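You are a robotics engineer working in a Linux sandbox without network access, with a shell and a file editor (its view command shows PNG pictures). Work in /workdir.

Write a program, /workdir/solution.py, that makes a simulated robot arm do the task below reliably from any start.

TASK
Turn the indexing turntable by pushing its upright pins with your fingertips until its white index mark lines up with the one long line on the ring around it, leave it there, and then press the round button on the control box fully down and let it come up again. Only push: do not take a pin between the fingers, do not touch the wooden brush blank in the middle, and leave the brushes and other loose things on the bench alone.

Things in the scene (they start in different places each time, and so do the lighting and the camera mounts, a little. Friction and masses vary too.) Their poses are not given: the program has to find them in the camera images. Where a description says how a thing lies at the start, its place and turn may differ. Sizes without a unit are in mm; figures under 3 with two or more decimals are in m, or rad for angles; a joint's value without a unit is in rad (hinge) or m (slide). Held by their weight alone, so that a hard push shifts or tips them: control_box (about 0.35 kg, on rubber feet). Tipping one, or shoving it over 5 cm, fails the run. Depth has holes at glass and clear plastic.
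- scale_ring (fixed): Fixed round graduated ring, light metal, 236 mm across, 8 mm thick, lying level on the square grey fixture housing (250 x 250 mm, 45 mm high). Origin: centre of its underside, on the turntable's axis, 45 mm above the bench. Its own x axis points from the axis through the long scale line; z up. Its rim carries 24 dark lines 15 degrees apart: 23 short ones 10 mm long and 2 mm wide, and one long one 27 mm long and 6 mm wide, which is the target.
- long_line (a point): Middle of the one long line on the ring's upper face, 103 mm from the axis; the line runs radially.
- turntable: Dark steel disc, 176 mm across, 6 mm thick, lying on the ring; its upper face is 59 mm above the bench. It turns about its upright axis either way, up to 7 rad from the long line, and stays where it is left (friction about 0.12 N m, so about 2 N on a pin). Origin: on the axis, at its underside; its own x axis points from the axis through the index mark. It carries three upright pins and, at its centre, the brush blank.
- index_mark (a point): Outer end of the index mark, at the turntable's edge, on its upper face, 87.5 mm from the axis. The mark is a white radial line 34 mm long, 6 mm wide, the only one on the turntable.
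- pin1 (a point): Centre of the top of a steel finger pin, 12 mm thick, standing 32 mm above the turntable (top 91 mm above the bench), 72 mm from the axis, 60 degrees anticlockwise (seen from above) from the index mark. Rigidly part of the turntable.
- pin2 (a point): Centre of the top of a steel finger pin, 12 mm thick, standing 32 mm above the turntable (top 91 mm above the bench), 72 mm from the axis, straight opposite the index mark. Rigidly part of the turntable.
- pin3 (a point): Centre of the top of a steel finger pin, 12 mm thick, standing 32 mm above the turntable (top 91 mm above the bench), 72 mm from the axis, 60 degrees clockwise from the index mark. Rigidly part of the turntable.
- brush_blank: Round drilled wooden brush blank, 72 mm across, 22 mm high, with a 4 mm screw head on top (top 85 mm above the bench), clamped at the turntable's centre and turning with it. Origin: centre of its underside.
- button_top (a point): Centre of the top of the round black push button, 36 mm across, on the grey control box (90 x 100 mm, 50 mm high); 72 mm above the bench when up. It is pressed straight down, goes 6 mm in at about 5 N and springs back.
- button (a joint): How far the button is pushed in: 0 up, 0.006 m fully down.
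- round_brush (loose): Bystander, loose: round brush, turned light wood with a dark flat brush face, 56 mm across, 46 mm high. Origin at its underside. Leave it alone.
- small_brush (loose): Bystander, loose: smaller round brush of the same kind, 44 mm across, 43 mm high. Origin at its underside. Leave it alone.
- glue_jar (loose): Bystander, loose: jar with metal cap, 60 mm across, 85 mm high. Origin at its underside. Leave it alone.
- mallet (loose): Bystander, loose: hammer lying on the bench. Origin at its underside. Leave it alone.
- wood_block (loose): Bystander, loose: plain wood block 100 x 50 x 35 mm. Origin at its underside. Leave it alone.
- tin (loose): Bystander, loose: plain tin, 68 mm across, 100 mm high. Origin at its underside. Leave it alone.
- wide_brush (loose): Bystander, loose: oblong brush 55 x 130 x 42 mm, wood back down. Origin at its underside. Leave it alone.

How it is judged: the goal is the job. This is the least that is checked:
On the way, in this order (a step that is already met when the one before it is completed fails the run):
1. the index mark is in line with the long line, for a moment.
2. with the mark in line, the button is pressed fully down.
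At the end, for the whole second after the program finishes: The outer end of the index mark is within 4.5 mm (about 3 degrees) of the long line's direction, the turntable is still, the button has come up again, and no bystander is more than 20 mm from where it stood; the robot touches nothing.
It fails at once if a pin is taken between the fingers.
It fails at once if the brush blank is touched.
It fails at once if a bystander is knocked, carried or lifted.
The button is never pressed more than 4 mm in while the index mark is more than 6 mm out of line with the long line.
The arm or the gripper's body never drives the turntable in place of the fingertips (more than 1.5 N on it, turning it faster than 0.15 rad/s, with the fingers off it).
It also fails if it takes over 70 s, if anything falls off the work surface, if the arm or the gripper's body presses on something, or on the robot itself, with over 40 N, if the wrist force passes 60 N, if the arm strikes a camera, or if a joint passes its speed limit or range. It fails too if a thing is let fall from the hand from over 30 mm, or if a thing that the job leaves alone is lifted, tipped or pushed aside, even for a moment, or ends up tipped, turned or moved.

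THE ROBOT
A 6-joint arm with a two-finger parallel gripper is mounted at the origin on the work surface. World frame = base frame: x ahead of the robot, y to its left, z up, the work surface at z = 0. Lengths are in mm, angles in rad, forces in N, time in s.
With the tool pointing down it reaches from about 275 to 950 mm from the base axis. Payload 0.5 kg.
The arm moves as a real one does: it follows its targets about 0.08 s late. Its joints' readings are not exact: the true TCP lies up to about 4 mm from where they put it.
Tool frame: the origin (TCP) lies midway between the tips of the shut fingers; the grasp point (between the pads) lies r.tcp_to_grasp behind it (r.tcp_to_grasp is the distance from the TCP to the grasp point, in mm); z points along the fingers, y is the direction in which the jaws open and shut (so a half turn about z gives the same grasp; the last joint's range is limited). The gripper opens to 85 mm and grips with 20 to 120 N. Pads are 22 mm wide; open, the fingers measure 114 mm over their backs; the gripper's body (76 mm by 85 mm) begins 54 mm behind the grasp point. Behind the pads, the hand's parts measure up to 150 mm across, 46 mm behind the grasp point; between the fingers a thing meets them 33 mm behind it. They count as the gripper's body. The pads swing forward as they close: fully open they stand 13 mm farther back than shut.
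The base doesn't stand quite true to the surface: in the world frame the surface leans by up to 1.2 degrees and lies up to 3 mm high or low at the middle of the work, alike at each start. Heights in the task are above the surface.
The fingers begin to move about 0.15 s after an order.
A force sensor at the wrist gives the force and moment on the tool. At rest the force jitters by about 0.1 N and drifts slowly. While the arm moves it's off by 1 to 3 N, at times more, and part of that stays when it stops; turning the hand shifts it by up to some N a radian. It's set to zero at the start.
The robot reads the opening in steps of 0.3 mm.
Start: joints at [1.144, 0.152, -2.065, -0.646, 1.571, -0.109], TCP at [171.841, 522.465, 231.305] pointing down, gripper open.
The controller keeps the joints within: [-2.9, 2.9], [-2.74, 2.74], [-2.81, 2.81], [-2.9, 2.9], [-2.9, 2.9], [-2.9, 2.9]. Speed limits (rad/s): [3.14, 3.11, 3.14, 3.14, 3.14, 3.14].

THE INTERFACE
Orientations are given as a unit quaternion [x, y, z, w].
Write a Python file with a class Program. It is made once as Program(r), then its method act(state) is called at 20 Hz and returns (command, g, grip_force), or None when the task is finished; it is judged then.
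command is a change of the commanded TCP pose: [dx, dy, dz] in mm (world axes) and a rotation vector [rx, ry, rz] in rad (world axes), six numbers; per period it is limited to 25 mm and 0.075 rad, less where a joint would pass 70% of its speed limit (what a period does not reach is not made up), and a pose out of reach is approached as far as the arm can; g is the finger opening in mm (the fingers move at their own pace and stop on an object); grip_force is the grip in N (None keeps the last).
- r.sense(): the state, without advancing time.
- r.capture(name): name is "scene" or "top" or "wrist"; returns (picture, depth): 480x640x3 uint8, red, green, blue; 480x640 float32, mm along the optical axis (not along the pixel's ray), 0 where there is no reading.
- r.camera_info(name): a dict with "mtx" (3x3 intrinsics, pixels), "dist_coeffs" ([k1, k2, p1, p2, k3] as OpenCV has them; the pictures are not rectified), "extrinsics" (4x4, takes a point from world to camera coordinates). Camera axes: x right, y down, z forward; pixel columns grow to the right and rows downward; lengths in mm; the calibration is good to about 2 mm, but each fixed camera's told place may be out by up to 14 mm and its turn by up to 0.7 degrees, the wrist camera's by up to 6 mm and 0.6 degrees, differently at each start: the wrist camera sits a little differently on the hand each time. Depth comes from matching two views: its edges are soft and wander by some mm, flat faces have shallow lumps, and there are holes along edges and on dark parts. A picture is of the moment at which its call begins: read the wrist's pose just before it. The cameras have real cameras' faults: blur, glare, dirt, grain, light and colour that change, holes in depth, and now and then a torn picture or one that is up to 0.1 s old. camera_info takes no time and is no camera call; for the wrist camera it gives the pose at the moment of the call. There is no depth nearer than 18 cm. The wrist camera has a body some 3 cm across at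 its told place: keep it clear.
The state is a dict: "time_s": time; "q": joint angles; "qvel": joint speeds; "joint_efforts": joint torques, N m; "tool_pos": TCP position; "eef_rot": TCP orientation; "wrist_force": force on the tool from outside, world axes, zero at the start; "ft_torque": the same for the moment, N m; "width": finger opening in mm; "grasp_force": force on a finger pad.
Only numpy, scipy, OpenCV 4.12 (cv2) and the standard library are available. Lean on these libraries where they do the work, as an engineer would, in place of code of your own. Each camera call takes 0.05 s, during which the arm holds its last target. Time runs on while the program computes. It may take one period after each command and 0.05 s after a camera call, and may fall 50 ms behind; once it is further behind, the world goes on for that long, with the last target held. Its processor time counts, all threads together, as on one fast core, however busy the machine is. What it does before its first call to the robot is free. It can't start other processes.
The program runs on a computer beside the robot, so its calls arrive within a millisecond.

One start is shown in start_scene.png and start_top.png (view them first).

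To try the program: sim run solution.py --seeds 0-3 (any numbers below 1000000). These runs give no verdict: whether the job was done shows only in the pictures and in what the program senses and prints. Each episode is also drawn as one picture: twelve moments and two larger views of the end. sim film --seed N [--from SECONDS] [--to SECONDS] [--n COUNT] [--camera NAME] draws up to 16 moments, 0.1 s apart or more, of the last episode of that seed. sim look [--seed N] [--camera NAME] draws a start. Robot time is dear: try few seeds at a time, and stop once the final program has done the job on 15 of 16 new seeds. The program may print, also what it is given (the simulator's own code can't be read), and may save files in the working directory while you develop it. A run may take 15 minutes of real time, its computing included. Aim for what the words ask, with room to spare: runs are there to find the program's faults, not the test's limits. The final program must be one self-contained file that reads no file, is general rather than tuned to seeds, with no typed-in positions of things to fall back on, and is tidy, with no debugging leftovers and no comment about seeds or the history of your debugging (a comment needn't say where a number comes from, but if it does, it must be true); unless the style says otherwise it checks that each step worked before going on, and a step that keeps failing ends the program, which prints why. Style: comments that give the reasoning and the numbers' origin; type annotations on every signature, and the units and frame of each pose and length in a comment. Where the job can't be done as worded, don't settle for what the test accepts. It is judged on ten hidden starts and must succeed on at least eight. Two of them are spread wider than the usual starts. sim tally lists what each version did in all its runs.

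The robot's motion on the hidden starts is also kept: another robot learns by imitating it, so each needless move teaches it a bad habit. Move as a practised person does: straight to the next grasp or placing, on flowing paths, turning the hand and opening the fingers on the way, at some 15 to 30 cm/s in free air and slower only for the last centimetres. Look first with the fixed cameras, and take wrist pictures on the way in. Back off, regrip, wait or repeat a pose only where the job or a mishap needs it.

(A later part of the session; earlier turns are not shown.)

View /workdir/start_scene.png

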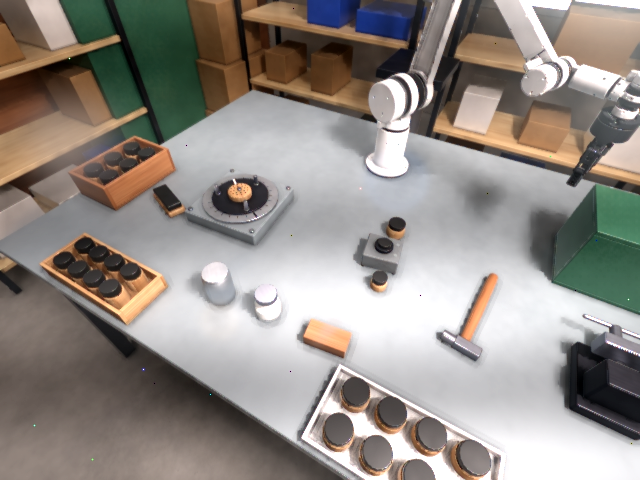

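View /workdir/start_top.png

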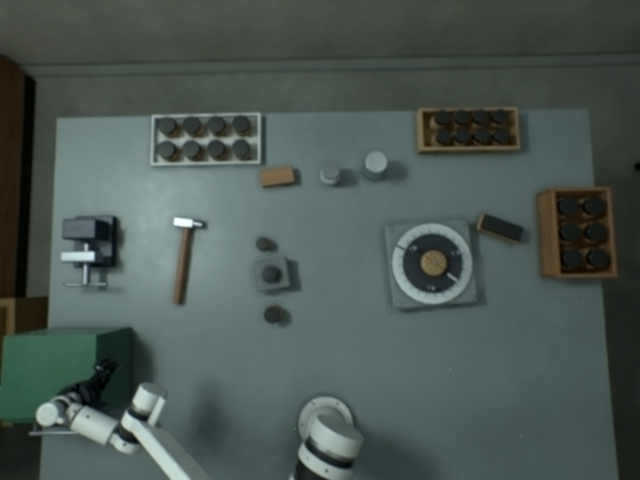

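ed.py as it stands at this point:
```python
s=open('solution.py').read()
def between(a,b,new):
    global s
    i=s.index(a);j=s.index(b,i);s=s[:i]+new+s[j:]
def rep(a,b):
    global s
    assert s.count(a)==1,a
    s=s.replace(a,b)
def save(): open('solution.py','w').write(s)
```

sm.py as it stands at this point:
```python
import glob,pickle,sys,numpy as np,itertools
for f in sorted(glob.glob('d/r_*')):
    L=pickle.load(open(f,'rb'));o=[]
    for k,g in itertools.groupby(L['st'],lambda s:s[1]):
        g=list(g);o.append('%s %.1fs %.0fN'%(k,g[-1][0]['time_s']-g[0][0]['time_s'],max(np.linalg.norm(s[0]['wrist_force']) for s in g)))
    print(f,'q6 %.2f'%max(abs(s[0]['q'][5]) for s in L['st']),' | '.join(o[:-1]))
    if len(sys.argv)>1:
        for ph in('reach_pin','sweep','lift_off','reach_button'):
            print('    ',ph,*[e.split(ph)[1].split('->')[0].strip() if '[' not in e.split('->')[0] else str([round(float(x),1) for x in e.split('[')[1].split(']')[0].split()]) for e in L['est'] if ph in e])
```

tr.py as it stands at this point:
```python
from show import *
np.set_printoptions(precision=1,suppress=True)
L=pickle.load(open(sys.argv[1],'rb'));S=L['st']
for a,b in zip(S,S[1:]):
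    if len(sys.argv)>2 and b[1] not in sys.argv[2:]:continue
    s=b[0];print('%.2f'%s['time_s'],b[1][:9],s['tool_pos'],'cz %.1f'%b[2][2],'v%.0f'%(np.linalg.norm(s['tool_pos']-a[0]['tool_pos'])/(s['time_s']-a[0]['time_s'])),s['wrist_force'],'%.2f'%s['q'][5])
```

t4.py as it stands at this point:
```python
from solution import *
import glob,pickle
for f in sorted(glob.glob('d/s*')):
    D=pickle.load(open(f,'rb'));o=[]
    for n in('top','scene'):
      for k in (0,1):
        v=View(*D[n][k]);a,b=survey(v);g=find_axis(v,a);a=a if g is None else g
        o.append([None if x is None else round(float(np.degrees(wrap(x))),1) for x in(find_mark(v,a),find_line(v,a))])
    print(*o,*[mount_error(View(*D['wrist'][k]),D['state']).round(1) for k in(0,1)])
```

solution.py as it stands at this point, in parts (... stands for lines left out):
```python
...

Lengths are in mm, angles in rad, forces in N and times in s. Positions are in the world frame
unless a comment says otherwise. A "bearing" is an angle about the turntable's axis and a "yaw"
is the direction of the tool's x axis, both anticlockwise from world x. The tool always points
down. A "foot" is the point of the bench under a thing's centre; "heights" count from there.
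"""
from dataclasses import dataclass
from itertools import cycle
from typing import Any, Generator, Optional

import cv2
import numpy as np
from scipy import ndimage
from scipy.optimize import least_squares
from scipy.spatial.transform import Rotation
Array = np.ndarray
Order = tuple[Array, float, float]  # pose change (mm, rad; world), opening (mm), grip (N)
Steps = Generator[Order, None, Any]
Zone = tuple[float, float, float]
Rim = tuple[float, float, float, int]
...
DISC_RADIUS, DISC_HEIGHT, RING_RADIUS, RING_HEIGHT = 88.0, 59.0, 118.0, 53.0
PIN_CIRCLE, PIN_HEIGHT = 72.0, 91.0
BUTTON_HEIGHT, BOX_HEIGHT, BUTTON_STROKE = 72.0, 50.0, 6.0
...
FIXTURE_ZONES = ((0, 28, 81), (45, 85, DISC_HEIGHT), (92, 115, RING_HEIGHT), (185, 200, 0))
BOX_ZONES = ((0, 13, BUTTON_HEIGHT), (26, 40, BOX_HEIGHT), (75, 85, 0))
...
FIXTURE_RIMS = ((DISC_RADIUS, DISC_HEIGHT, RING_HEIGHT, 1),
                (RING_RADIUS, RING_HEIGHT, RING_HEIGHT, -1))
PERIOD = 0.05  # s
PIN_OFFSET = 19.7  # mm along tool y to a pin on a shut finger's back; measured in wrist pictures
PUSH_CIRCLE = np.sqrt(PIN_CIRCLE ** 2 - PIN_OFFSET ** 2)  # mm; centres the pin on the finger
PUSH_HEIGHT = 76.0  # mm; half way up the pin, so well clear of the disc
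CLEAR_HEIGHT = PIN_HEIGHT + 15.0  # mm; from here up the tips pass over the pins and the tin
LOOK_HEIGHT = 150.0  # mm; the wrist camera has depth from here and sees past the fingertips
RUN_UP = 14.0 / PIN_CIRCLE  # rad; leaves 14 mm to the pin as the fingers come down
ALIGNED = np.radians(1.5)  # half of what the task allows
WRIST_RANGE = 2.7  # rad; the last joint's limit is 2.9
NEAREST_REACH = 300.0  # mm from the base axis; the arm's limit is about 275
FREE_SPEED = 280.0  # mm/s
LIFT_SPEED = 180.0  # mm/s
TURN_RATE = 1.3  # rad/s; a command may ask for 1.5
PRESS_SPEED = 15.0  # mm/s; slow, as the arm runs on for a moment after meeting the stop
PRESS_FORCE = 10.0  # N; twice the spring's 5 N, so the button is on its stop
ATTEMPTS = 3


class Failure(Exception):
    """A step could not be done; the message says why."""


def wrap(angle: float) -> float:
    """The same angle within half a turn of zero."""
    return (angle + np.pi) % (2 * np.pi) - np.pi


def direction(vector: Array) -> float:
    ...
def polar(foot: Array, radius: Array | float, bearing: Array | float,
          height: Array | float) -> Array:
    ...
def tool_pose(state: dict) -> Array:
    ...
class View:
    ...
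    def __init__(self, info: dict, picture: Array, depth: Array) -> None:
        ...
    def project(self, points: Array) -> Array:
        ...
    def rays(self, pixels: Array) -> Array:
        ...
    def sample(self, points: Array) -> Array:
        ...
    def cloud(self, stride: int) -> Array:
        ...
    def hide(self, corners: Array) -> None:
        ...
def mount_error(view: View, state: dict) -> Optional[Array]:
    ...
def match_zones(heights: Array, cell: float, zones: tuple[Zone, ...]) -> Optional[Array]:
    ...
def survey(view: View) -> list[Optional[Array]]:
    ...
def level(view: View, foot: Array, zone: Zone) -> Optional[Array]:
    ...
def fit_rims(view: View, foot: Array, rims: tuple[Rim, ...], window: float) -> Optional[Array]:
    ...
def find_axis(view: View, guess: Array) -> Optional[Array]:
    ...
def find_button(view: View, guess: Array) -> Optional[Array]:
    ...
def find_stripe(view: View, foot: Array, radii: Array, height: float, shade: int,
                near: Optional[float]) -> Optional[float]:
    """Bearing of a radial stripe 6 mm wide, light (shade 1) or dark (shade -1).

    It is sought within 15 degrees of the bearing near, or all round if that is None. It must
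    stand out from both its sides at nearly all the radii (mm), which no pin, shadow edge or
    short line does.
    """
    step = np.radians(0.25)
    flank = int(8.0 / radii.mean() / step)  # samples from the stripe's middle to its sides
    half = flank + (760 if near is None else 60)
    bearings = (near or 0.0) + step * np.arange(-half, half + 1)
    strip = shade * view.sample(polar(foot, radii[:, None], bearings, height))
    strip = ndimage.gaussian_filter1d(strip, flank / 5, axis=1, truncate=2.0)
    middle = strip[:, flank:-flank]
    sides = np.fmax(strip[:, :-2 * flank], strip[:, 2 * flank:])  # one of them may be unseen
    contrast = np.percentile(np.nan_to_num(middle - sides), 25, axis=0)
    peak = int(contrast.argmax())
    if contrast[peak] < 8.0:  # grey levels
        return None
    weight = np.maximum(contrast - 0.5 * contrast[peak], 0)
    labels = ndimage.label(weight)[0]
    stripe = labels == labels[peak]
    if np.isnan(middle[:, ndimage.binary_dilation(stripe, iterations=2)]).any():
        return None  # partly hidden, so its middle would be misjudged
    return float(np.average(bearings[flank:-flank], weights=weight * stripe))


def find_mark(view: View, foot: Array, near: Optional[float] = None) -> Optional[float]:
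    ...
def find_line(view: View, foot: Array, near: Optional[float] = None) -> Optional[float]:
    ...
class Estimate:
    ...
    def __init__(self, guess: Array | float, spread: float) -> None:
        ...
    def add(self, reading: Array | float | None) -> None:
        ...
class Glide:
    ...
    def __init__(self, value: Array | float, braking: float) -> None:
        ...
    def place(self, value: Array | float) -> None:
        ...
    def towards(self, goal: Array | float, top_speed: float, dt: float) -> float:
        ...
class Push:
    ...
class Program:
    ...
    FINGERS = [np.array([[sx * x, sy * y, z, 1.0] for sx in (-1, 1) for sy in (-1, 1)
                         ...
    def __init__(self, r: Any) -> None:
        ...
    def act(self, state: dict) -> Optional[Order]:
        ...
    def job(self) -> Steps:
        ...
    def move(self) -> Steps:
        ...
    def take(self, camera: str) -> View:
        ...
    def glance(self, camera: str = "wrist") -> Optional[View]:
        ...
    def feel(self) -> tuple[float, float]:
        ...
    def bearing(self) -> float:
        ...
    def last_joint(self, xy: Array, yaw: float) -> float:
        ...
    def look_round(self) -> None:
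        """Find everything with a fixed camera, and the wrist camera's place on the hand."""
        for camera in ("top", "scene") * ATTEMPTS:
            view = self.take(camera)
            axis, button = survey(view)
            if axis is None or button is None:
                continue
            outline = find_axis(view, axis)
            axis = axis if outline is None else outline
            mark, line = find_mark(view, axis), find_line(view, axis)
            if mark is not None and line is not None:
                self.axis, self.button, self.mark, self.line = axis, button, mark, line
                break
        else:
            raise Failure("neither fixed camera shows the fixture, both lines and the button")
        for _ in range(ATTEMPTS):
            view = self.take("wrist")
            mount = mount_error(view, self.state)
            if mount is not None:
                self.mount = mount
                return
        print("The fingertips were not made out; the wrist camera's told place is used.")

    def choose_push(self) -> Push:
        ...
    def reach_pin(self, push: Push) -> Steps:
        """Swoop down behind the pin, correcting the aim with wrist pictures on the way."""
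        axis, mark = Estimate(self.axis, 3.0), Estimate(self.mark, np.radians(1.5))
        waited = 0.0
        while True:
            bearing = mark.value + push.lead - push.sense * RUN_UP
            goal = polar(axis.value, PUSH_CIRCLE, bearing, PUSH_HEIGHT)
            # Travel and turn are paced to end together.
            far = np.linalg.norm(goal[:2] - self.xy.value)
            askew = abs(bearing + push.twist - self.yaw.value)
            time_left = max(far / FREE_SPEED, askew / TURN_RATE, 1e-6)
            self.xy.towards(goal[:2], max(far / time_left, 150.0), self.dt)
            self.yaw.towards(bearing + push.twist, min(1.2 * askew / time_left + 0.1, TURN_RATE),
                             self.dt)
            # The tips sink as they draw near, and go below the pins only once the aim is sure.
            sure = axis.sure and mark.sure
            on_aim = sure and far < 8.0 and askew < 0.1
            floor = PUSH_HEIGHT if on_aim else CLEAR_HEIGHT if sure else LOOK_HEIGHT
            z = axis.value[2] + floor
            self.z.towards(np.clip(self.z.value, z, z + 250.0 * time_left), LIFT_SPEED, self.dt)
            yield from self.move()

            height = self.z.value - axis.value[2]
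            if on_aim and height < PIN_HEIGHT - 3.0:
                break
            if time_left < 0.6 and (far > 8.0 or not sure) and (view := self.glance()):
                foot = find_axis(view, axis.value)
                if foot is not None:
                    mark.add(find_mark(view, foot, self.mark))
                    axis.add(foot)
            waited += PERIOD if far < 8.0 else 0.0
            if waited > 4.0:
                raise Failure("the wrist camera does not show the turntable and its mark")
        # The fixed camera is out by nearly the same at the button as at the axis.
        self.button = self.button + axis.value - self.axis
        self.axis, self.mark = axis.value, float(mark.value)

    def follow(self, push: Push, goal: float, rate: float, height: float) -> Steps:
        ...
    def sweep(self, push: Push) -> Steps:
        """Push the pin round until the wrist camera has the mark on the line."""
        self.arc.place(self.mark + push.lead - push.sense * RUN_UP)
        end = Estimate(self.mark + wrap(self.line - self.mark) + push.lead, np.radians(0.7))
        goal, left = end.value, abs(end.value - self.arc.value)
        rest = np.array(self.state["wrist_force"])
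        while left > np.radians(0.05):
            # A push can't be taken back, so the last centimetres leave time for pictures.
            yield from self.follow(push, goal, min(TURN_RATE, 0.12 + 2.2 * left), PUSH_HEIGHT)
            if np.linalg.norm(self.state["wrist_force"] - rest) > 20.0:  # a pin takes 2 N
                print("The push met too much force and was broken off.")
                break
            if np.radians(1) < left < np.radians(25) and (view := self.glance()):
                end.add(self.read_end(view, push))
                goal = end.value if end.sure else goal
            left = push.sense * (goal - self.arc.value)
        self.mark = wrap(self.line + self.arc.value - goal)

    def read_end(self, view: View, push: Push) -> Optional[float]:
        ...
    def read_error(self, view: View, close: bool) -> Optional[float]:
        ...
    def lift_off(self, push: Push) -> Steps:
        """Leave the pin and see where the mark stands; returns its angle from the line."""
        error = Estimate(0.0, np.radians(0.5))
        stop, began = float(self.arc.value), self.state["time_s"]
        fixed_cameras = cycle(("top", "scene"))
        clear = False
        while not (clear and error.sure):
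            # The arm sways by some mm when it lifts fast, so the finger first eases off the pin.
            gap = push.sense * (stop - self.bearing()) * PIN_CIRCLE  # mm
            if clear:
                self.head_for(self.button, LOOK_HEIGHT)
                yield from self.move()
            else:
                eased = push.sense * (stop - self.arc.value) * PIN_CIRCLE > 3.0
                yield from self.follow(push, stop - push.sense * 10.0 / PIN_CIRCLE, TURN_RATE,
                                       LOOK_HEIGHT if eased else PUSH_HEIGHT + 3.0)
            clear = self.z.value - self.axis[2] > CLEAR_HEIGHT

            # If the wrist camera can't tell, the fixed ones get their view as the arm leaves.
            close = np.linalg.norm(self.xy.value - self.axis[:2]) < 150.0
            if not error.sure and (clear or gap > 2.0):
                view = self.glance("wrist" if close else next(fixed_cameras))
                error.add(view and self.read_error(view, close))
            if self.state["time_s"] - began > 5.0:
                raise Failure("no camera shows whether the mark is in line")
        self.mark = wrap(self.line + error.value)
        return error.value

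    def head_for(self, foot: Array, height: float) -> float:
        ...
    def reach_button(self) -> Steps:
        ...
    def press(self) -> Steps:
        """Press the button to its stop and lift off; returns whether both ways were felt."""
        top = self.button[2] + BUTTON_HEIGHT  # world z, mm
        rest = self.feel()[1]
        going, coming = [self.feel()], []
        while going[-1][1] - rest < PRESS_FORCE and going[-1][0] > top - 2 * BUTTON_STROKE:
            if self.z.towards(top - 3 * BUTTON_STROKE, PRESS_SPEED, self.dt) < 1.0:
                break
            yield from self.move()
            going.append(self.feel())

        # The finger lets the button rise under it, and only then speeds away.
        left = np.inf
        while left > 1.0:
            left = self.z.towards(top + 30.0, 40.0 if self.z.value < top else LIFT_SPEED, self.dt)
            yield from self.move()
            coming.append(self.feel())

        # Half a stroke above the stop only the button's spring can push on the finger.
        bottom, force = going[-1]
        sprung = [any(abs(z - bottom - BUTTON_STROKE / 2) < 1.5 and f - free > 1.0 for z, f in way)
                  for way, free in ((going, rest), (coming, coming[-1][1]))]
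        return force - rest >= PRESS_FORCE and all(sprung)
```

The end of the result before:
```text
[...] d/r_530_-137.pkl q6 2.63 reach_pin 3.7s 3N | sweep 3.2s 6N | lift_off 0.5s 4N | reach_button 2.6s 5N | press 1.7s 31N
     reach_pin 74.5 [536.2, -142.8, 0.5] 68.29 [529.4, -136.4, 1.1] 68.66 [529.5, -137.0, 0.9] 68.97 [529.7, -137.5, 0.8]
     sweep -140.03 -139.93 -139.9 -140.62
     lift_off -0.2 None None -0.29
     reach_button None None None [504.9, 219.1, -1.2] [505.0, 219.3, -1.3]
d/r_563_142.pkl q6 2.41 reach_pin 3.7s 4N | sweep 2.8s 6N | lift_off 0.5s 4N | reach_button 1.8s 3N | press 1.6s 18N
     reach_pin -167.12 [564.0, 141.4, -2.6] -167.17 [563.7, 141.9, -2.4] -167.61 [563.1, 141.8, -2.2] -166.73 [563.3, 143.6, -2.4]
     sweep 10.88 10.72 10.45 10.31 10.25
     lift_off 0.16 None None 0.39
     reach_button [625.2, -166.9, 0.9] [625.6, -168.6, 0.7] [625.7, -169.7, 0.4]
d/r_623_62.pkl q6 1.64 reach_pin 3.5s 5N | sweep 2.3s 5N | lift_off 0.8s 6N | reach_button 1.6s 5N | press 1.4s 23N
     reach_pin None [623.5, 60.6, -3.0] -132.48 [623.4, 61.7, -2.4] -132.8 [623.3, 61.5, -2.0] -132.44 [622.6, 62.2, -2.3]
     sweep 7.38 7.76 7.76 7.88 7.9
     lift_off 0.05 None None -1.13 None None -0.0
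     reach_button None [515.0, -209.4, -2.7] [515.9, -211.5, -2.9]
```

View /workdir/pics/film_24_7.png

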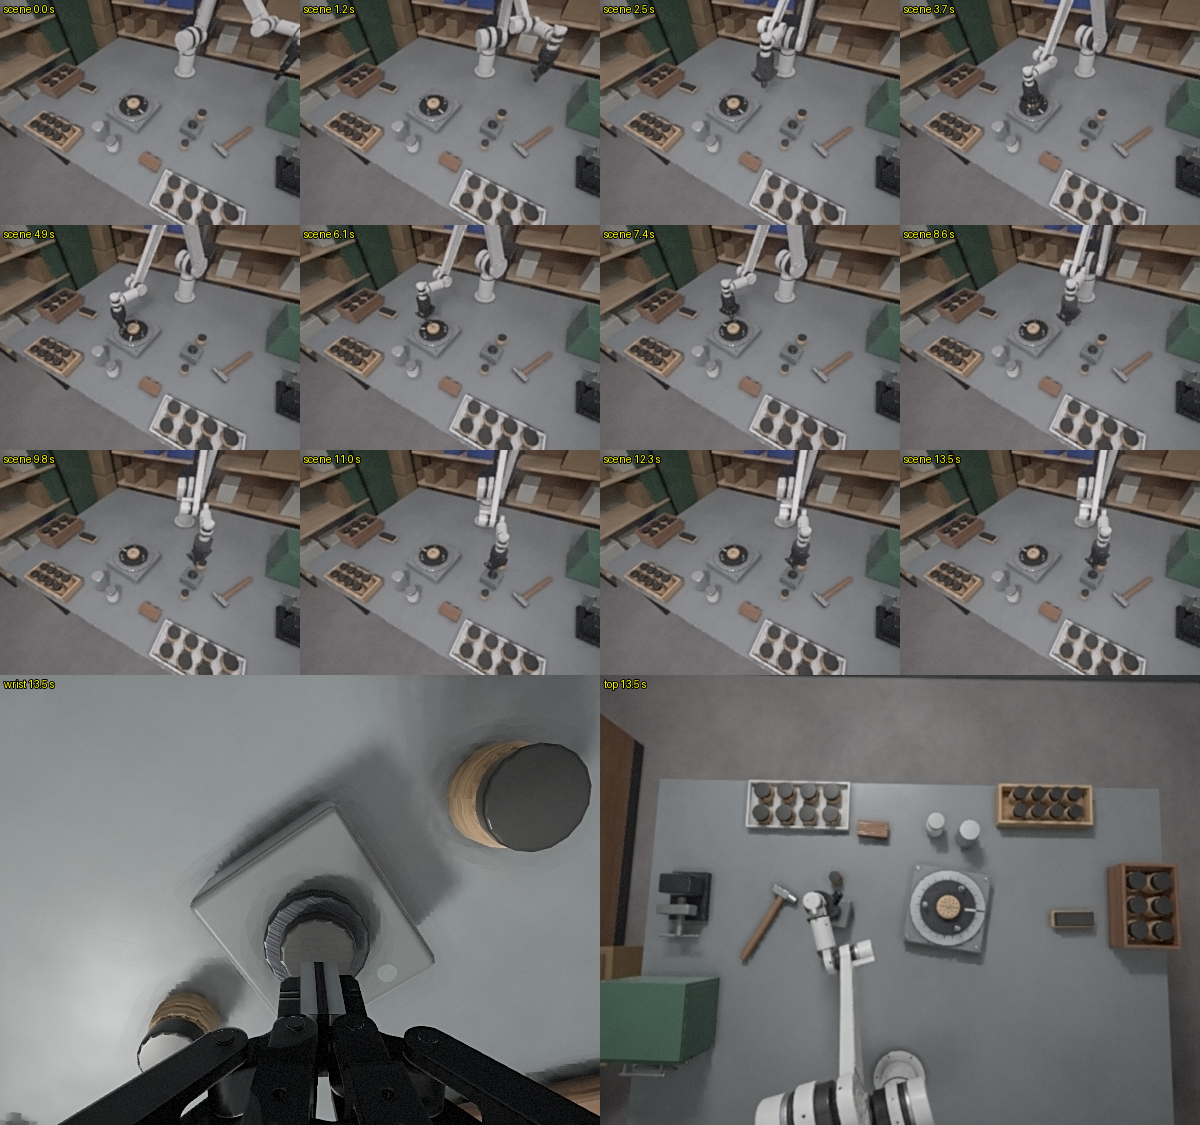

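```bash
cd /workdir; cat > e5.py <<'E'
from ed import *
between("PRESS_SPEED =","ATTEMPTS =","PRESS_FORCE = 9.0  # N; well over the spring's 5 N, so the button is on its stop\n")
rep("ALIGNED = np.radians(1.5)  # half of what the task allows","ALIGNED = np.radians(1.8)  # leaves over a degree of the allowed 3 for errors of reading")
between("        rest = self.feel()[1]\n","        # The finger lets",'''        going, coming = [self.feel()], []
        rest, load = going[0][1], 0.0
        while load < PRESS_FORCE:
            # The arm is stiff and follows late: meeting the stop at 15 mm/s gave nearly 30 N, much
            # of it sideways, which could tip the box. So it slows as the spring's force builds.
            speed = np.interp(load, (1.5, 3.0), (18.0, 3.5))  # mm/s
            if self.z.towards(top - BUTTON_STROKE - 8.0, speed, self.dt) < 0.5:
                break
            yield from self.move()
            going.append(self.feel())
            rest = np.median([force for _, force in going[:5]])  # these are before the touch
            load = going[-1][1] - rest

''')
rep("bottom, force = going[-1]","bottom = going[-1][0]")
rep("return force - rest >= PRESS_FORCE","return load >= PRESS_FORCE")
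rep('''        axis, mark = Estimate(self.axis, 3.0), Estimate(self.mark, np.radians(1.5))
        waited = 0.0
        while True:
            bearing = mark.value + push.lead - push.sense * RUN_UP
''','''        axis = Estimate(self.axis, 2.5)
        bearing = self.mark + push.lead - push.sense * RUN_UP
        waited = 0.0
        while True:
''')
rep('''            sure = axis.sure and mark.sure
            on_aim = sure and''','''            on_aim = axis.sure and''')
rep("CLEAR_HEIGHT if sure else","CLEAR_HEIGHT if axis.sure else")
between("            height = self.z.value - axis.value[2]","        # The fixed camera is out",'''            if on_aim and self.z.value - axis.value[2] < PIN_HEIGHT - 3.0:
                break  # the sweep begins while the tips sink the rest of the way
            if time_left < 0.6 and (far > 8.0 or not axis.sure) and (view := self.glance()):
                axis.add(find_axis(view, axis.value if axis.sure else self.axis))
            waited += PERIOD if far < 8.0 and not axis.sure else 0.0
            if waited > 4.0:
                raise Failure("the wrist camera does not show the turntable")
''')
rep("        self.axis, self.mark = axis.value, float(mark.value)\n","        self.axis = axis.value\n        self.arc.place(bearing)\n")
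rep("        self.arc.place(self.mark + push.lead - push.sense * RUN_UP)\n","")
rep('''            if not error.sure and (clear or gap > 2.0):
                view = self.glance("wrist" if close else next(fixed_cameras))
                error.add(view and self.read_error(view, close))
''','''            camera = "wrist" if close else FIXED_CAMERAS[pictures % 2]
            gap = push.sense * (stop - self.bearing()) * PIN_CIRCLE  # mm from finger to pin
            if not error.sure and (clear or gap > 2.0) and (view := self.glance(camera)):
                error.add(self.read_error(view, close))
                pictures += 1
''')
rep('''        fixed_cameras = cycle(("top", "scene"))
        clear = False
''','''        clear, pictures = False, 0
''')
rep('''            # The arm sways by some mm when it lifts fast, so the finger first eases off the pin.
            gap = push.sense * (stop - self.bearing()) * PIN_CIRCLE  # mm
''','')
rep("                eased =","                # The arm sways by some mm as it lifts, so the finger first eases off the pin.\n                eased =")
rep("from itertools import cycle\n","")
rep('("top", "scene") * ATTEMPTS','FIXED_CAMERAS * ATTEMPTS')
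rep("ATTEMPTS = 3\n",'ATTEMPTS = 3\nFIXED_CAMERAS = ("top", "scene")  # the top one first, as it sees the lines square on\n')
save()
E
python3 e5.py; sh mk.sh; rm -f d/p_* d/r_*
# fault injection: first push overshoots 6 deg; first press is reported as not felt; wrist cannot verify the 2nd push
cp dev.py fault.py; cat >> fault.py <<'E'
_Q=Program
class Program(_Q):
    n=0;k=0
    def choose_push(s): s.n+=1; print('push',s.n,round(np.degrees(wrap(s.line-s.mark)),1)); return super().choose_push()
    def read_end(s,v,p):
        e=super().read_end(v,p); return e if e is None or s.n>1 else e+p.sense*.1
    def read_error(s,v,close): return None if close and s.n==2 else super().read_error(v,close)
    def press(s):
        s.k+=1; ok=yield from super().press(); print('press',ok); return ok and s.k>1
E
sim run fault.py --seeds 7-8; python3 sm.py v
cat > t5.py <<'E'
import solution as S,glob,pickle,numpy as np
src=open('solution.py').read().replace("    if contrast[peak] < 8.0","    print('%.0f/%.0f'%(contrast[peak],contrast[abs(wrap(bearings[flank:-flank]-bearings[flank+peak]))>.15].max()),end=' ')\n    if contrast[peak] < 8.0")
exec(src,S.__dict__)
for f in sorted(glob.glob('d/s*')):
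    D=pickle.load(open(f,'rb'))
    for n in('top','scene'):
        v=S.View(*D[n][0]);a,b=S.survey(v);g=S.find_axis(v,a);a=a if g is None else g
        print(n,end=' ');S.find_mark(v,a),S.find_line(v,a)
    print()
E
python3 t5.py
```

```text
seed 7: ran (20.47 s, 0.07 s of it while the program computed)
  peaks (forces smoothed over 0.04 s; joint_speed as a share of its limit): {'wrist_N': 12.4, 'joint_speed': 0.45}
  printed:
    push 1 -163.7
    push 2 5.9
    The mark is 0.8 degrees from the line.
    press True
    press True
    The button went down to its stop and came up again.
    final top 0.8; d/r_531_-138.pkl mount [ 0.9 -0.1  3.2]
seed 8: ran (18.82 s, 0.07 s of it while the program computed)
  peaks (forces smoothed over 0.04 s; joint_speed as a share of its limit): {'wrist_N': 10.75, 'joint_speed': 0.45}
  printed:
    push 1 -91.4
    push 2 4.9
    The mark is 0.5 degrees from the line.
    press True
    press True
    The button went down to its stop and came up again.
    final top 0.47; final scene 0.49; d/r_527_227.pkl mount [2.8 0.8 2.2]
seed 7 drawn, picture: /workdir/pics/film_26_7.png
seed 8 drawn, picture: /workdir/pics/film_26_8.png
2 run
d/r_527_227.pkl q6 2.43 reach_pin 2.9s 5N | sweep 2.4s 13N | lift_off 0.5s 4N | reach_pin 1.5s 3N | sweep 0.9s 2N | lift_off 1.1s 4N | reach_button 1.9s 4N | press 2.2s 10N | reach_button 1.3s 3N | press 2.2s 11N
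     reach_pin [523.6, 226.4, -1.5] [524.1, 226.5, -1.2] [525.0, 226.4, -1.2] [523.7, 227.9, -0.8] [526.6, 226.6, -1.4] [526.4, 227.1, -1.2]
     sweep -152.25 -155.35 -152.38 -152.38 -152.53 -61.78 -61.62 -60.32 -62.54
     lift_off -5.32 -4.55 None None None 0.42 0.53
     reach_button None None None [546.0, -227.1, 1.0] [546.0, -227.6, 1.0] [544.1, -226.4, 0.8] [544.7, -226.8, 0.7]
d/r_531_-138.pkl q6 2.06 reach_pin 3.6s 3N | sweep 3.4s 5N | lift_off 0.5s 4N | reach_pin 1.5s 4N | sweep 1.0s 6N | lift_off 2.0s 6N | reach_button 1.1s 3N | press 2.1s 13N | reach_button 1.3s 4N | press 2.1s 13N
     reach_pin [529.6, -137.2, -1.0] [528.8, -136.7, -0.1] [529.1, -137.5, -0.4] [529.0, -137.9, -0.5] [530.0, -137.4, -1.9] [531.9, -139.5, -1.7]
     sweep -145.53 -145.58 -145.64 -145.56 -145.48 -51.16 -51.14 -51.04 -50.91
     lift_off -5.83 -5.94 None None None None None None 0.79 None 0.73
     reach_button [510.4, 218.2, -2.2] [509.6, 219.8, -2.3] [509.9, 217.6, -2.3] [509.3, 218.6, -2.2]
top 79/8 29/5 scene 170/2 130/9 
top 82/6 51/7 scene 172/8 54/2 
top 78/8 34/2 scene 192/28 123/5 
top 75/13 47/9 scene 68/1 111/0 
top 92/12 49/3 scene 158/14 106/14 
top 78/22 38/10 scene 175/2 62/16 
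top 81/10 43/6 scene 138/0 39/7 
top 73/16 50/2 scene 0/0 0/0 
top 97/21 55/13 scene 161/23 62/7 
top 61/22 39/5 scene 152/4 29/16 
top 75/32 52/1 scene 111/2 157/2 
top 82/8 55/2 scene 163/2 121/18 
top 73/16 68/2 scene 96/4 69/16 
top 58/10 44/3 scene 154/12 137/7
```

```bash
cd /workdir; python3 tr.py d/r_527_227.pkl sweep | head -42; cat > e6.py <<'E'
from ed import *
rep('''    peak = int(contrast.argmax())
    if contrast[peak] < 8.0:  # grey levels
        return None
''','''    bearings, peak = bearings[flank:-flank], int(contrast.argmax())
    rival = contrast[np.abs(wrap(bearings - bearings[peak])) > flank * step].max()
    if contrast[peak] < max(10.0, 1.7 * rival):  # grey levels
        return None  # faint or ambiguous, as under glare
''')
rep("np.average(bearings[flank:-flank],","np.average(bearings,")
rep("def wrap(angle: float) -> float:","def wrap(angle: Array | float) -> Array | float:")
save()
E
python3 e6.py; python3 t4.py | cut -c1-70; sed -n '/^class Program/,$p' solution.py
```

```text
2.92 sweep [573.4 178.8  92.8] cz 81.2 v106 [ 3.3  0.1 -0.9] -2.14
2.98 sweep [573.3 178.6  88.3] cz 79.0 v91 [ 2.9  0.1 -0.4] -2.14
3.02 sweep [572.9 178.1  84.6] cz 77.4 v75 [ 2.5 -0.2 -0.2] -2.14
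3.08 sweep [572.3 177.4  81.7] cz 76.3 v61 [ 2.8 -1.2 -0.1] -2.13
3.12 sweep [571.3 176.3  79.6] cz 75.6 v51 [ 2.8 -0.7 -0.3] -2.11
3.17 sweep [569.9 175.   78.2] cz 75.2 v47 [ 2.8  0.3 -0.2] -2.08
3.23 sweep [568.2 173.5  76.8] cz 75.0 v54 [ 3.3 -0.1  0. ] -2.05
3.27 sweep [565.6 171.7  75. ] cz 74.9 v73 [ 3.2  0.5 -0.7] -2.01
3.33 sweep [562.4 169.7  73.3] cz 74.9 v83 [ 3.2 -0.2  0. ] -1.97
3.38 sweep [559.3 167.7  72.7] cz 74.8 v75 [12.3  3.  -3. ] -1.91
3.42 sweep [556.  165.7  72.9] cz 74.8 v76 [ 7.1  1.2 -2.3] -1.85
3.48 sweep [551.9 163.7  72.9] cz 74.8 v91 [ 5.3 -0.4 -2.3] -1.79
3.52 sweep [547.6 161.9  72.9] cz 74.8 v92 [ 4.9  0.3 -3.6] -1.73
3.58 sweep [543.3 160.5  72.9] cz 74.8 v92 [ 4.6 -0.3 -2. ] -1.66
3.62 sweep [538.9 159.3  73. ] cz 74.8 v91 [ 4.2 -0.7 -1.7] -1.60
3.67 sweep [534.4 158.5  73. ] cz 74.8 v90 [ 5.  -0.5 -1.8] -1.53
3.73 sweep [530.  157.8  73. ] cz 74.8 v89 [ 3.8  1.1 -1.2] -1.47
3.77 sweep [525.9 157.1  73.2] cz 74.8 v84 [ 4.2  1.1 -0.9] -1.40
3.83 sweep [521.9 156.4  73.4] cz 74.8 v81 [ 4.9  1.2 -1.8] -1.34
3.88 sweep [517.8 156.2  73.6] cz 74.8 v82 [ 5.5 -0.1 -2.3] -1.27
3.92 sweep [513.5 156.5  73.6] cz 74.8 v87 [ 5.3  0.7 -3.1] -1.20
3.98 sweep [509.1 157.3  73.6] cz 74.8 v90 [ 3.6  1.9 -2.8] -1.13
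4.03 sweep [504.7 158.3  73.5] cz 74.8 v91 [ 3.   1.3 -1.6] -1.06
4.08 sweep [500.3 159.7  73.4] cz 74.8 v91 [ 2.1  0.2 -1.5] -0.99
4.12 sweep [496.1 161.4  73.3] cz 74.8 v91 [ 2.4 -0.9 -2.1] -0.92
4.17 sweep [492.  163.3  73.3] cz 74.8 v90 [ 2.1 -1.1 -1.8] -0.86
4.22 sweep [488.2 165.4  73.2] cz 74.8 v87 [ 1.1 -0.8 -1.3] -0.79
4.33 sweep [483.  168.8  73.2] cz 74.8 v63 [ 1.8 -0.9 -1.5] -0.70
4.38 sweep [481.  170.2  73.1] cz 74.8 v47 [-0.2 -2.8 -1. ] -0.65
4.42 sweep [478.1 172.6  73. ] cz 74.8 v74 [-0.8 -1.8  0.3] -0.59
4.53 sweep [474.4 176.1  73.1] cz 74.8 v51 [ 0.2 -0.9 -1.7] -0.52
4.58 sweep [473.  177.6  72.9] cz 74.8 v41 [-0.8 -1.5  0.1] -0.48
4.62 sweep [471.6 179.3  72.9] cz 74.8 v45 [-0.9 -1.2  0.6] -0.44
4.72 sweep [469.8 181.4  72.9] cz 74.8 v28 [-1.2 -1.7 -0.9] -0.40
4.78 sweep [468.8 182.8  72.9] cz 74.8 v35 [-0.9 -0.7 -0.6] -0.37
4.83 sweep [467.6 184.4  72.9] cz 74.8 v41 [-0.9 -0.2  0.2] -0.34
4.92 sweep [466.2 186.5  72.9] cz 74.8 v25 [-1.  -0.5 -1.3] -0.30
4.97 sweep [465.5 187.6  73. ] cz 74.8 v25 [-1.4 -0.4 -1.2] -0.28
5.03 sweep [464.9 188.8  73.1] cz 74.8 v26 [-1.1 -0.4 -1.3] -0.26
5.12 sweep [464.2 190.4  73.4] cz 74.8 v17 [-1.2 -0.3 -1.5] -0.24
5.17 sweep [463.9 191.3  73.7] cz 74.8 v21 [-1.  -0.6 -1.5] -0.23
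5.22 sweep [463.6 192.3  74.1] cz 74.8 v23 [-0.3  0.4 -1.4] -0.22
[45.1, -121.1] [45.2, -121.1] [44.8, -120.7] [44.9, -120.6] [ 4.  -3.5
[-144.4, -47.4] [-144.4, -47.4] [-143.9, -47.8] [-143.8, -47.7] [2.7 3
[-167.3, -35.4] [-167.1, -35.6] [-166.6, -35.5] [-166.6, -35.4] [ 5.5 
[-133.8, -36.9] [-133.7, -37.1] [-132.4, -36.2] [-132.3, -36.9] [-0.3 
[-72.0, -30.0] [-72.1, -30.0] [-69.9, -28.9] [-70.6, -28.8] [-3.8 -2.9
[-178.0, -22.2] [-177.8, -22.3] [-178.1, -22.8] [-178.0, -22.9] [ 0.  
[69.3, -94.8] [69.3, -94.8] [67.7, -94.6] [66.9, -94.1] [0.9 0.2 3.4] 
[141.8, -178.0] [141.8, -178.0] [None, None] [None, None] [ 0.5 -3.   
[108.1, -168.6] [107.9, -168.4] [106.8, -168.8] [106.1, -168.9] [ 0.2 
[-13.1, -104.4] [-12.8, -104.3] [-13.6, -104.6] [-13.5, None] [2.1 0.6
[159.3, 44.8] [158.9, 43.9] [158.7, 44.9] [158.6, 45.0] [ 4.7 -2.8  1.
[-89.9, 16.9] [-90.0, 16.9] [-91.6, 16.6] [-91.7, 16.6] [ 4.9  2.7 -1.
[-40.0, -149.8] [-40.1, -149.8] [-39.4, -149.3] [-40.1, -149.4] [-2.3 
[7.3, -155.5] [7.3, -155.6] [6.0, -155.5] [6.2, -155.7] [ 0.6 -4.4  4.
class Program:
    """Runs the job as one generator, which yields an order each period."""

    # Two convex bodies that cover the shut pads and their links in the wrist pictures. Each
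    # is given by corners (tool frame, mm), mirrored in x and y.
    FINGERS = [np.array([[sx * x, sy * y, z, 1.0] for sx in (-1, 1) for sy in (-1, 1)
                         for x, y, z in corners])
               for corners in (((11, 15, 0), (11, 16, -38)), ((11, 30, -42), (15, 52, -72)))]

    def __init__(self, r: Any) -> None:
        self.robot = r
        self.state = r.sense()
        pose = tool_pose(self.state)
        self.sent_place = pose[:3, 3]  # the commanded TCP pose; world, mm
        self.sent_turn = Rotation.from_matrix(pose[:3, :3])
        self.xy = Glide(pose[:2, 3], 500.0)
        self.z = Glide(pose[2, 3], 500.0)
        self.yaw = Glide(direction(pose[:3, 0]), 3.0)
        self.arc = Glide(0.0, 2.0)  # the TCP's bearing, which sets xy and yaw during a push
        # With the tool down, yaw = first joint - last joint + a constant.
        self.yaw_offset = float(self.yaw.value) + self.state["q"][5] - direction(self.sent_place)
        self.dt = PERIOD  # s of the path that the next order has to cover
        self.pictured = -np.inf  # time of the last picture on the move
        self.mount = np.zeros(3)  # correction of the wrist camera's place; tool frame, mm
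        self.axis = self.button = np.zeros(3)  # feet; world, mm
        self.mark = self.line = 0.0  # bearings
        self.steps = self.job()

    def act(self, state: dict) -> Optional[Order]:
        """The next order, or None once the job is done or has failed."""
        self.state = state
        try:
            return next(self.steps, None)
        except Failure as failure:
            print(f"Stopped: {failure}.")
            return None

    def job(self) -> Steps:
        """The whole task; a step is repeated only if its check fails."""
        self.look_round()
        for _ in range(ATTEMPTS):
            push = self.choose_push()
            yield from self.reach_pin(push)
            yield from self.sweep(push)
            error = yield from self.lift_off(push)
            if abs(error) < ALIGNED:
                break
        else:
            raise Failure("the mark will not come into line, so the button was left alone")
        print(f"The mark is {np.degrees(error):.1f} degrees from the line.")
        for _ in range(ATTEMPTS):
            yield from self.reach_button()
            if (yield from self.press()):
                print("The button went down to its stop and came up again.")
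                return
        raise Failure("the button was not felt to go down to its stop and come up again")

    # ------------------------------------------------------------------------ helpers

    def move(self) -> Steps:
        """Send the glides' pose, with the fingers shut, and wait one period."""
        xy = self.xy.value * max(1.0, NEAREST_REACH / np.linalg.norm(self.xy.value))
        shift = np.r_[xy, self.z.value] - self.sent_place
        wanted = Rotation.from_euler("xz", [np.pi, float(self.yaw.value)])
        turn = (wanted * self.sent_turn.inv()).as_rotvec()
        # What exceeds a period's limits would be lost, so it is kept for the next period.
        # The last joint may turn by 70% of 3.14 rad/s, or 0.11 rad a period.
        swing = direction(self.sent_place + shift) - direction(self.sent_place)
        excess = max(1.0, np.linalg.norm(shift) / 24.0, np.linalg.norm(turn) / 0.074,
                     abs(swing - turn[2]) / 0.1)
        self.sent_place = self.sent_place + shift / excess
        self.sent_turn = Rotation.from_rotvec(turn / excess) * self.sent_turn
        self.dt = PERIOD
        yield np.r_[shift, turn] / excess, 0.0, 20.0

    def take(self, camera: str) -> View:
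        """A picture, with the state read at the same moment."""
        self.state = self.robot.sense()
        return View(self.robot.camera_info(camera), *self.robot.capture(camera))

    def glance(self, camera: str = "wrist") -> Optional[View]:
        """A picture on the move; None if the last is so recent that the arm would stutter."""
        if self.state["time_s"] - self.pictured < 3.5 * PERIOD:
            return None
        view = self.take(camera)
        self.pictured = self.state["time_s"]
        self.dt = 2 * PERIOD  # the next order makes up for the period that the picture took
        if camera == "wrist":
            pose = tool_pose(self.state)
            view.place = view.place + pose[:3, :3] @ self.mount
            for body in self.FINGERS:
                view.hide(body @ pose[:3].T)
        return view

    def feel(self) -> tuple[float, float]:
        """The TCP's z (world, mm) and the upward force on it (N, with the sensor's offset)."""
        return float(self.state["tool_pos"][2]), float(self.state["wrist_force"][2])

    def bearing(self) -> float:
        """The TCP's measured bearing, in the same turn as the commanded one."""
        return self.arc.value + wrap(direction(self.state["tool_pos"] - self.axis) - self.arc.value)

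    def last_joint(self, xy: Array, yaw: float) -> float:
        """The last joint's angle, to about 0.05 rad, with the TCP over xy (world, mm)."""
        return direction(xy) + self.yaw_offset - yaw

    # ------------------------------------------------------------------------ steps

    def look_round(self) -> None:
        """Find everything with a fixed camera, and the wrist camera's place on the hand."""
        for camera in FIXED_CAMERAS * ATTEMPTS:
            view = self.take(camera)
            axis, button = survey(view)
            if axis is None or button is None:
                continue
            outline = find_axis(view, axis)
            axis = axis if outline is None else outline
            mark, line = find_mark(view, axis), find_line(view, axis)
            if mark is not None and line is not None:
                self.axis, self.button, self.mark, self.line = axis, button, mark, line
                break
        else:
            raise Failure("neither fixed camera shows the fixture, both lines and the button")
        for _ in range(ATTEMPTS):
            view = self.take("wrist")
            mount = mount_error(view, self.state)
            if mount is not None:
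                self.mount = mount
                return
        print("The fingertips were not made out; the wrist camera's told place is used.")

    def choose_push(self) -> Push:
        """Go the short way round, on the pin and with the pad that are quickest to reach.

        Only the two pins beside the mark are used: from those the wrist camera sees the mark.
        """
        turn = wrap(self.line - self.mark)
        sense = 1.0 if turn > 0 else -1.0
        options = []
        for pin in (np.pi / 3, -np.pi / 3):
            lead = sense * (pin - np.arcsin(PIN_OFFSET / PIN_CIRCLE))
            first = self.mark + lead - sense * RUN_UP
            bearings = np.linspace(first, self.mark + turn + lead, 8)
            path = polar(self.axis, PUSH_CIRCLE, bearings, 0.0)[:, :2]
            for twist in np.pi * np.arange(-4, 5):
                joint = max(abs(self.last_joint(p, b + twist)) for p, b in zip(path, bearings))
                # Behind the pin that follows the mark, the mark is near the picture's edge.
                cost = abs(first + twist - self.yaw.value) + (2.0 if pin < 0 else 0.0)
                options.append((max(joint, WRIST_RANGE), cost, Push(sense, lead, twist)))
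        return min(options, key=lambda option: option[:2])[2]

    def reach_pin(self, push: Push) -> Steps:
        """Swoop down behind the pin, correcting the aim with wrist pictures on the way."""
        axis = Estimate(self.axis, 2.5)
        bearing = self.mark + push.lead - push.sense * RUN_UP
        waited = 0.0
        while True:
            goal = polar(axis.value, PUSH_CIRCLE, bearing, PUSH_HEIGHT)
            # Travel and turn are paced to end together.
            far = np.linalg.norm(goal[:2] - self.xy.value)
            askew = abs(bearing + push.twist - self.yaw.value)
            time_left = max(far / FREE_SPEED, askew / TURN_RATE, 1e-6)
            self.xy.towards(goal[:2], max(far / time_left, 150.0), self.dt)
            self.yaw.towards(bearing + push.twist, min(1.2 * askew / time_left + 0.1, TURN_RATE),
                             self.dt)
            # The tips sink as they draw near, and go below the pins only once the aim is sure.
            on_aim = axis.sure and far < 8.0 and askew < 0.1
            floor = PUSH_HEIGHT if on_aim else CLEAR_HEIGHT if axis.sure else LOOK_HEIGHT
            z = axis.value[2] + floor
            self.z.towards(np.clip(self.z.value, z, z + 250.0 * time_left), LIFT_SPEED, self.dt)
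            yield from self.move()

            if on_aim and self.z.value - axis.value[2] < PIN_HEIGHT - 3.0:
                break  # the sweep begins while the tips sink the rest of the way
            if time_left < 0.6 and (far > 8.0 or not axis.sure) and (view := self.glance()):
                axis.add(find_axis(view, axis.value if axis.sure else self.axis))
            waited += PERIOD if far < 8.0 and not axis.sure else 0.0
            if waited > 4.0:
                raise Failure("the wrist camera does not show the turntable")
        # The fixed camera is out by nearly the same at the button as at the axis.
        self.button = self.button + axis.value - self.axis
        self.axis = axis.value
        self.arc.place(bearing)

    def follow(self, push: Push, goal: float, rate: float, height: float) -> Steps:
        """One period round the axis, towards a bearing and a height; returns the angle left."""
        left = self.arc.towards(goal, rate, self.dt)
        self.xy.place(polar(self.axis, PUSH_CIRCLE, self.arc.value, 0.0)[:2])
        self.yaw.place(self.arc.value + push.twist)
        self.z.towards(self.axis[2] + height, LIFT_SPEED, self.dt)
        yield from self.move()
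        return left

    def sweep(self, push: Push) -> Steps:
        """Push the pin round until the wrist camera has the mark on the line."""
        end = Estimate(self.mark + wrap(self.line - self.mark) + push.lead, np.radians(0.7))
        goal, left = end.value, abs(end.value - self.arc.value)
        rest = np.array(self.state["wrist_force"])
        while left > np.radians(0.05):
            # A push can't be taken back, so the last centimetres leave time for pictures.
            yield from self.follow(push, goal, min(TURN_RATE, 0.12 + 2.2 * left), PUSH_HEIGHT)
            if np.linalg.norm(self.state["wrist_force"] - rest) > 20.0:  # a pin takes 2 N
                print("The push met too much force and was broken off.")
                break
            if np.radians(1) < left < np.radians(25) and (view := self.glance()):
                end.add(self.read_end(view, push))
                goal = end.value if end.sure else goal
            left = push.sense * (goal - self.arc.value)
        self.mark = wrap(self.line + self.arc.value - goal)

    def read_end(self, view: View, push: Push) -> Optional[float]:
        """The TCP's bearing at which the push should end, by one wrist picture."""
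        foot = fit_rims(view, self.axis, FIXTURE_RIMS, 12.0)
        if foot is None:
            return None
        # Where the hand or glare hides a line, the finger on the pin still tells where the
        # mark is, and the long line is where the fixed camera saw it.
        pushed = direction(self.state["tool_pos"] - foot) - push.lead
        mark, line = find_mark(view, foot, pushed), find_line(view, foot, self.line)
        if mark is None or abs(wrap(mark - self.mark)) < ALIGNED:  # unseen, or not yet moving
            mark = pushed
        return self.bearing() + wrap((self.line if line is None else line) - mark)

    def read_error(self, view: View, close: bool) -> Optional[float]:
        """Bearing of the mark less that of the line, both from this one picture.

        A close view, from the wrist, has no depth and shows only a part of the turntable.
        """
        foot = fit_rims(view, self.axis, FIXTURE_RIMS, 12.0) if close else find_axis(view, self.axis)
        if foot is None:
            return None
        mark = find_mark(view, foot, self.mark if close else None)
        line = find_line(view, foot, self.line)
        return None if mark is None or line is None else wrap(mark - line)

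    def lift_off(self, push: Push) -> Steps:
        """Leave the pin and see where the mark stands; returns its angle from the line."""
        error = Estimate(0.0, np.radians(0.5))
        stop, began = float(self.arc.value), self.state["time_s"]
        clear, pictures = False, 0
        while not (clear and error.sure):
            if clear:
                self.head_for(self.button, LOOK_HEIGHT)
                yield from self.move()
            else:
                # The arm sways by some mm as it lifts, so the finger first eases off the pin.
                eased = push.sense * (stop - self.arc.value) * PIN_CIRCLE > 3.0
                yield from self.follow(push, stop - push.sense * 10.0 / PIN_CIRCLE, TURN_RATE,
                                       LOOK_HEIGHT if eased else PUSH_HEIGHT + 3.0)
            clear = self.z.value - self.axis[2] > CLEAR_HEIGHT

            # If the wrist camera can't tell, the fixed ones get their view as the arm leaves.
            close = np.linalg.norm(self.xy.value - self.axis[:2]) < 150.0
            camera = "wrist" if close else FIXED_CAMERAS[pictures % 2]
            gap = push.sense * (stop - self.bearing()) * PIN_CIRCLE  # mm from finger to pin
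            if not error.sure and (clear or gap > 2.0) and (view := self.glance(camera)):
                error.add(self.read_error(view, close))
                pictures += 1
            if self.state["time_s"] - began > 5.0:
                raise Failure("no camera shows whether the mark is in line")
        self.mark = wrap(self.line + error.value)
        return error.value

    def head_for(self, foot: Array, height: float) -> float:
        """Advance the glides towards a height over a foot; returns the distance left (mm)."""
        # The yaw is kept, unless the base's swing would run the last joint out of range.
        joint = self.last_joint(foot, self.yaw.value)
        self.yaw.towards(self.yaw.value + joint - np.clip(joint, -WRIST_RANGE, WRIST_RANGE),
                         TURN_RATE, self.dt)
        return float(np.hypot(self.xy.towards(foot[:2], FREE_SPEED, self.dt),
                              self.z.towards(foot[2] + height, LIFT_SPEED, self.dt)))

    def reach_button(self) -> Steps:
        """Arch over to just above the button, correcting the aim with wrist pictures."""
        button = Estimate(self.button, 2.0)
        waited = 0.0
        while True:
            far = np.linalg.norm(self.button[:2] - self.xy.value)
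            # The button is wide enough to be tried on the fixed camera's word, if need be.
            down = far < 45.0 and (button.sure or waited > 0.5)
            left = self.head_for(self.button, BUTTON_HEIGHT + 4.0 if down else LOOK_HEIGHT)
            yield from self.move()
            if left < 1.5:
                if down:
                    return
                waited += PERIOD
            if far < 130.0 and self.z.value - self.button[2] > 135.0 and (view := self.glance()):
                button.add(find_button(view, self.button))
                self.button = button.value if button.sure else self.button

    def press(self) -> Steps:
        """Press the button to its stop and lift off; returns whether both ways were felt."""
        top = self.button[2] + BUTTON_HEIGHT  # world z, mm
        going, coming = [self.feel()], []
        rest, load = going[0][1], 0.0
        while load < PRESS_FORCE:
            # The arm is stiff and follows late: meeting the stop at 15 mm/s gave nearly 30 N, much
            # of it sideways, which could tip the box. So it slows as the spring's force builds.
            speed = np.interp(load, (1.5, 3.0), (18.0, 3.5))  # mm/s
            if self.z.towards(top - BUTTON_STROKE - 8.0, speed, self.dt) < 0.5:
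                break
            yield from self.move()
            going.append(self.feel())
            rest = np.median([force for _, force in going[:5]])  # these are before the touch
            load = going[-1][1] - rest

        # The finger lets the button rise under it, and only then speeds away.
        left = np.inf
        while left > 1.0:
            left = self.z.towards(top + 30.0, 40.0 if self.z.value < top else LIFT_SPEED, self.dt)
            yield from self.move()
            coming.append(self.feel())

        # Half a stroke above the stop only the button's spring can push on the finger.
        bottom = going[-1][0]
        sprung = [any(abs(z - bottom - BUTTON_STROKE / 2) < 1.5 and f - free > 1.0 for z, f in way)
                  for way, free in ((going, rest), (coming, coming[-1][1]))]
        return load >= PRESS_FORCE and all(sprung)
```

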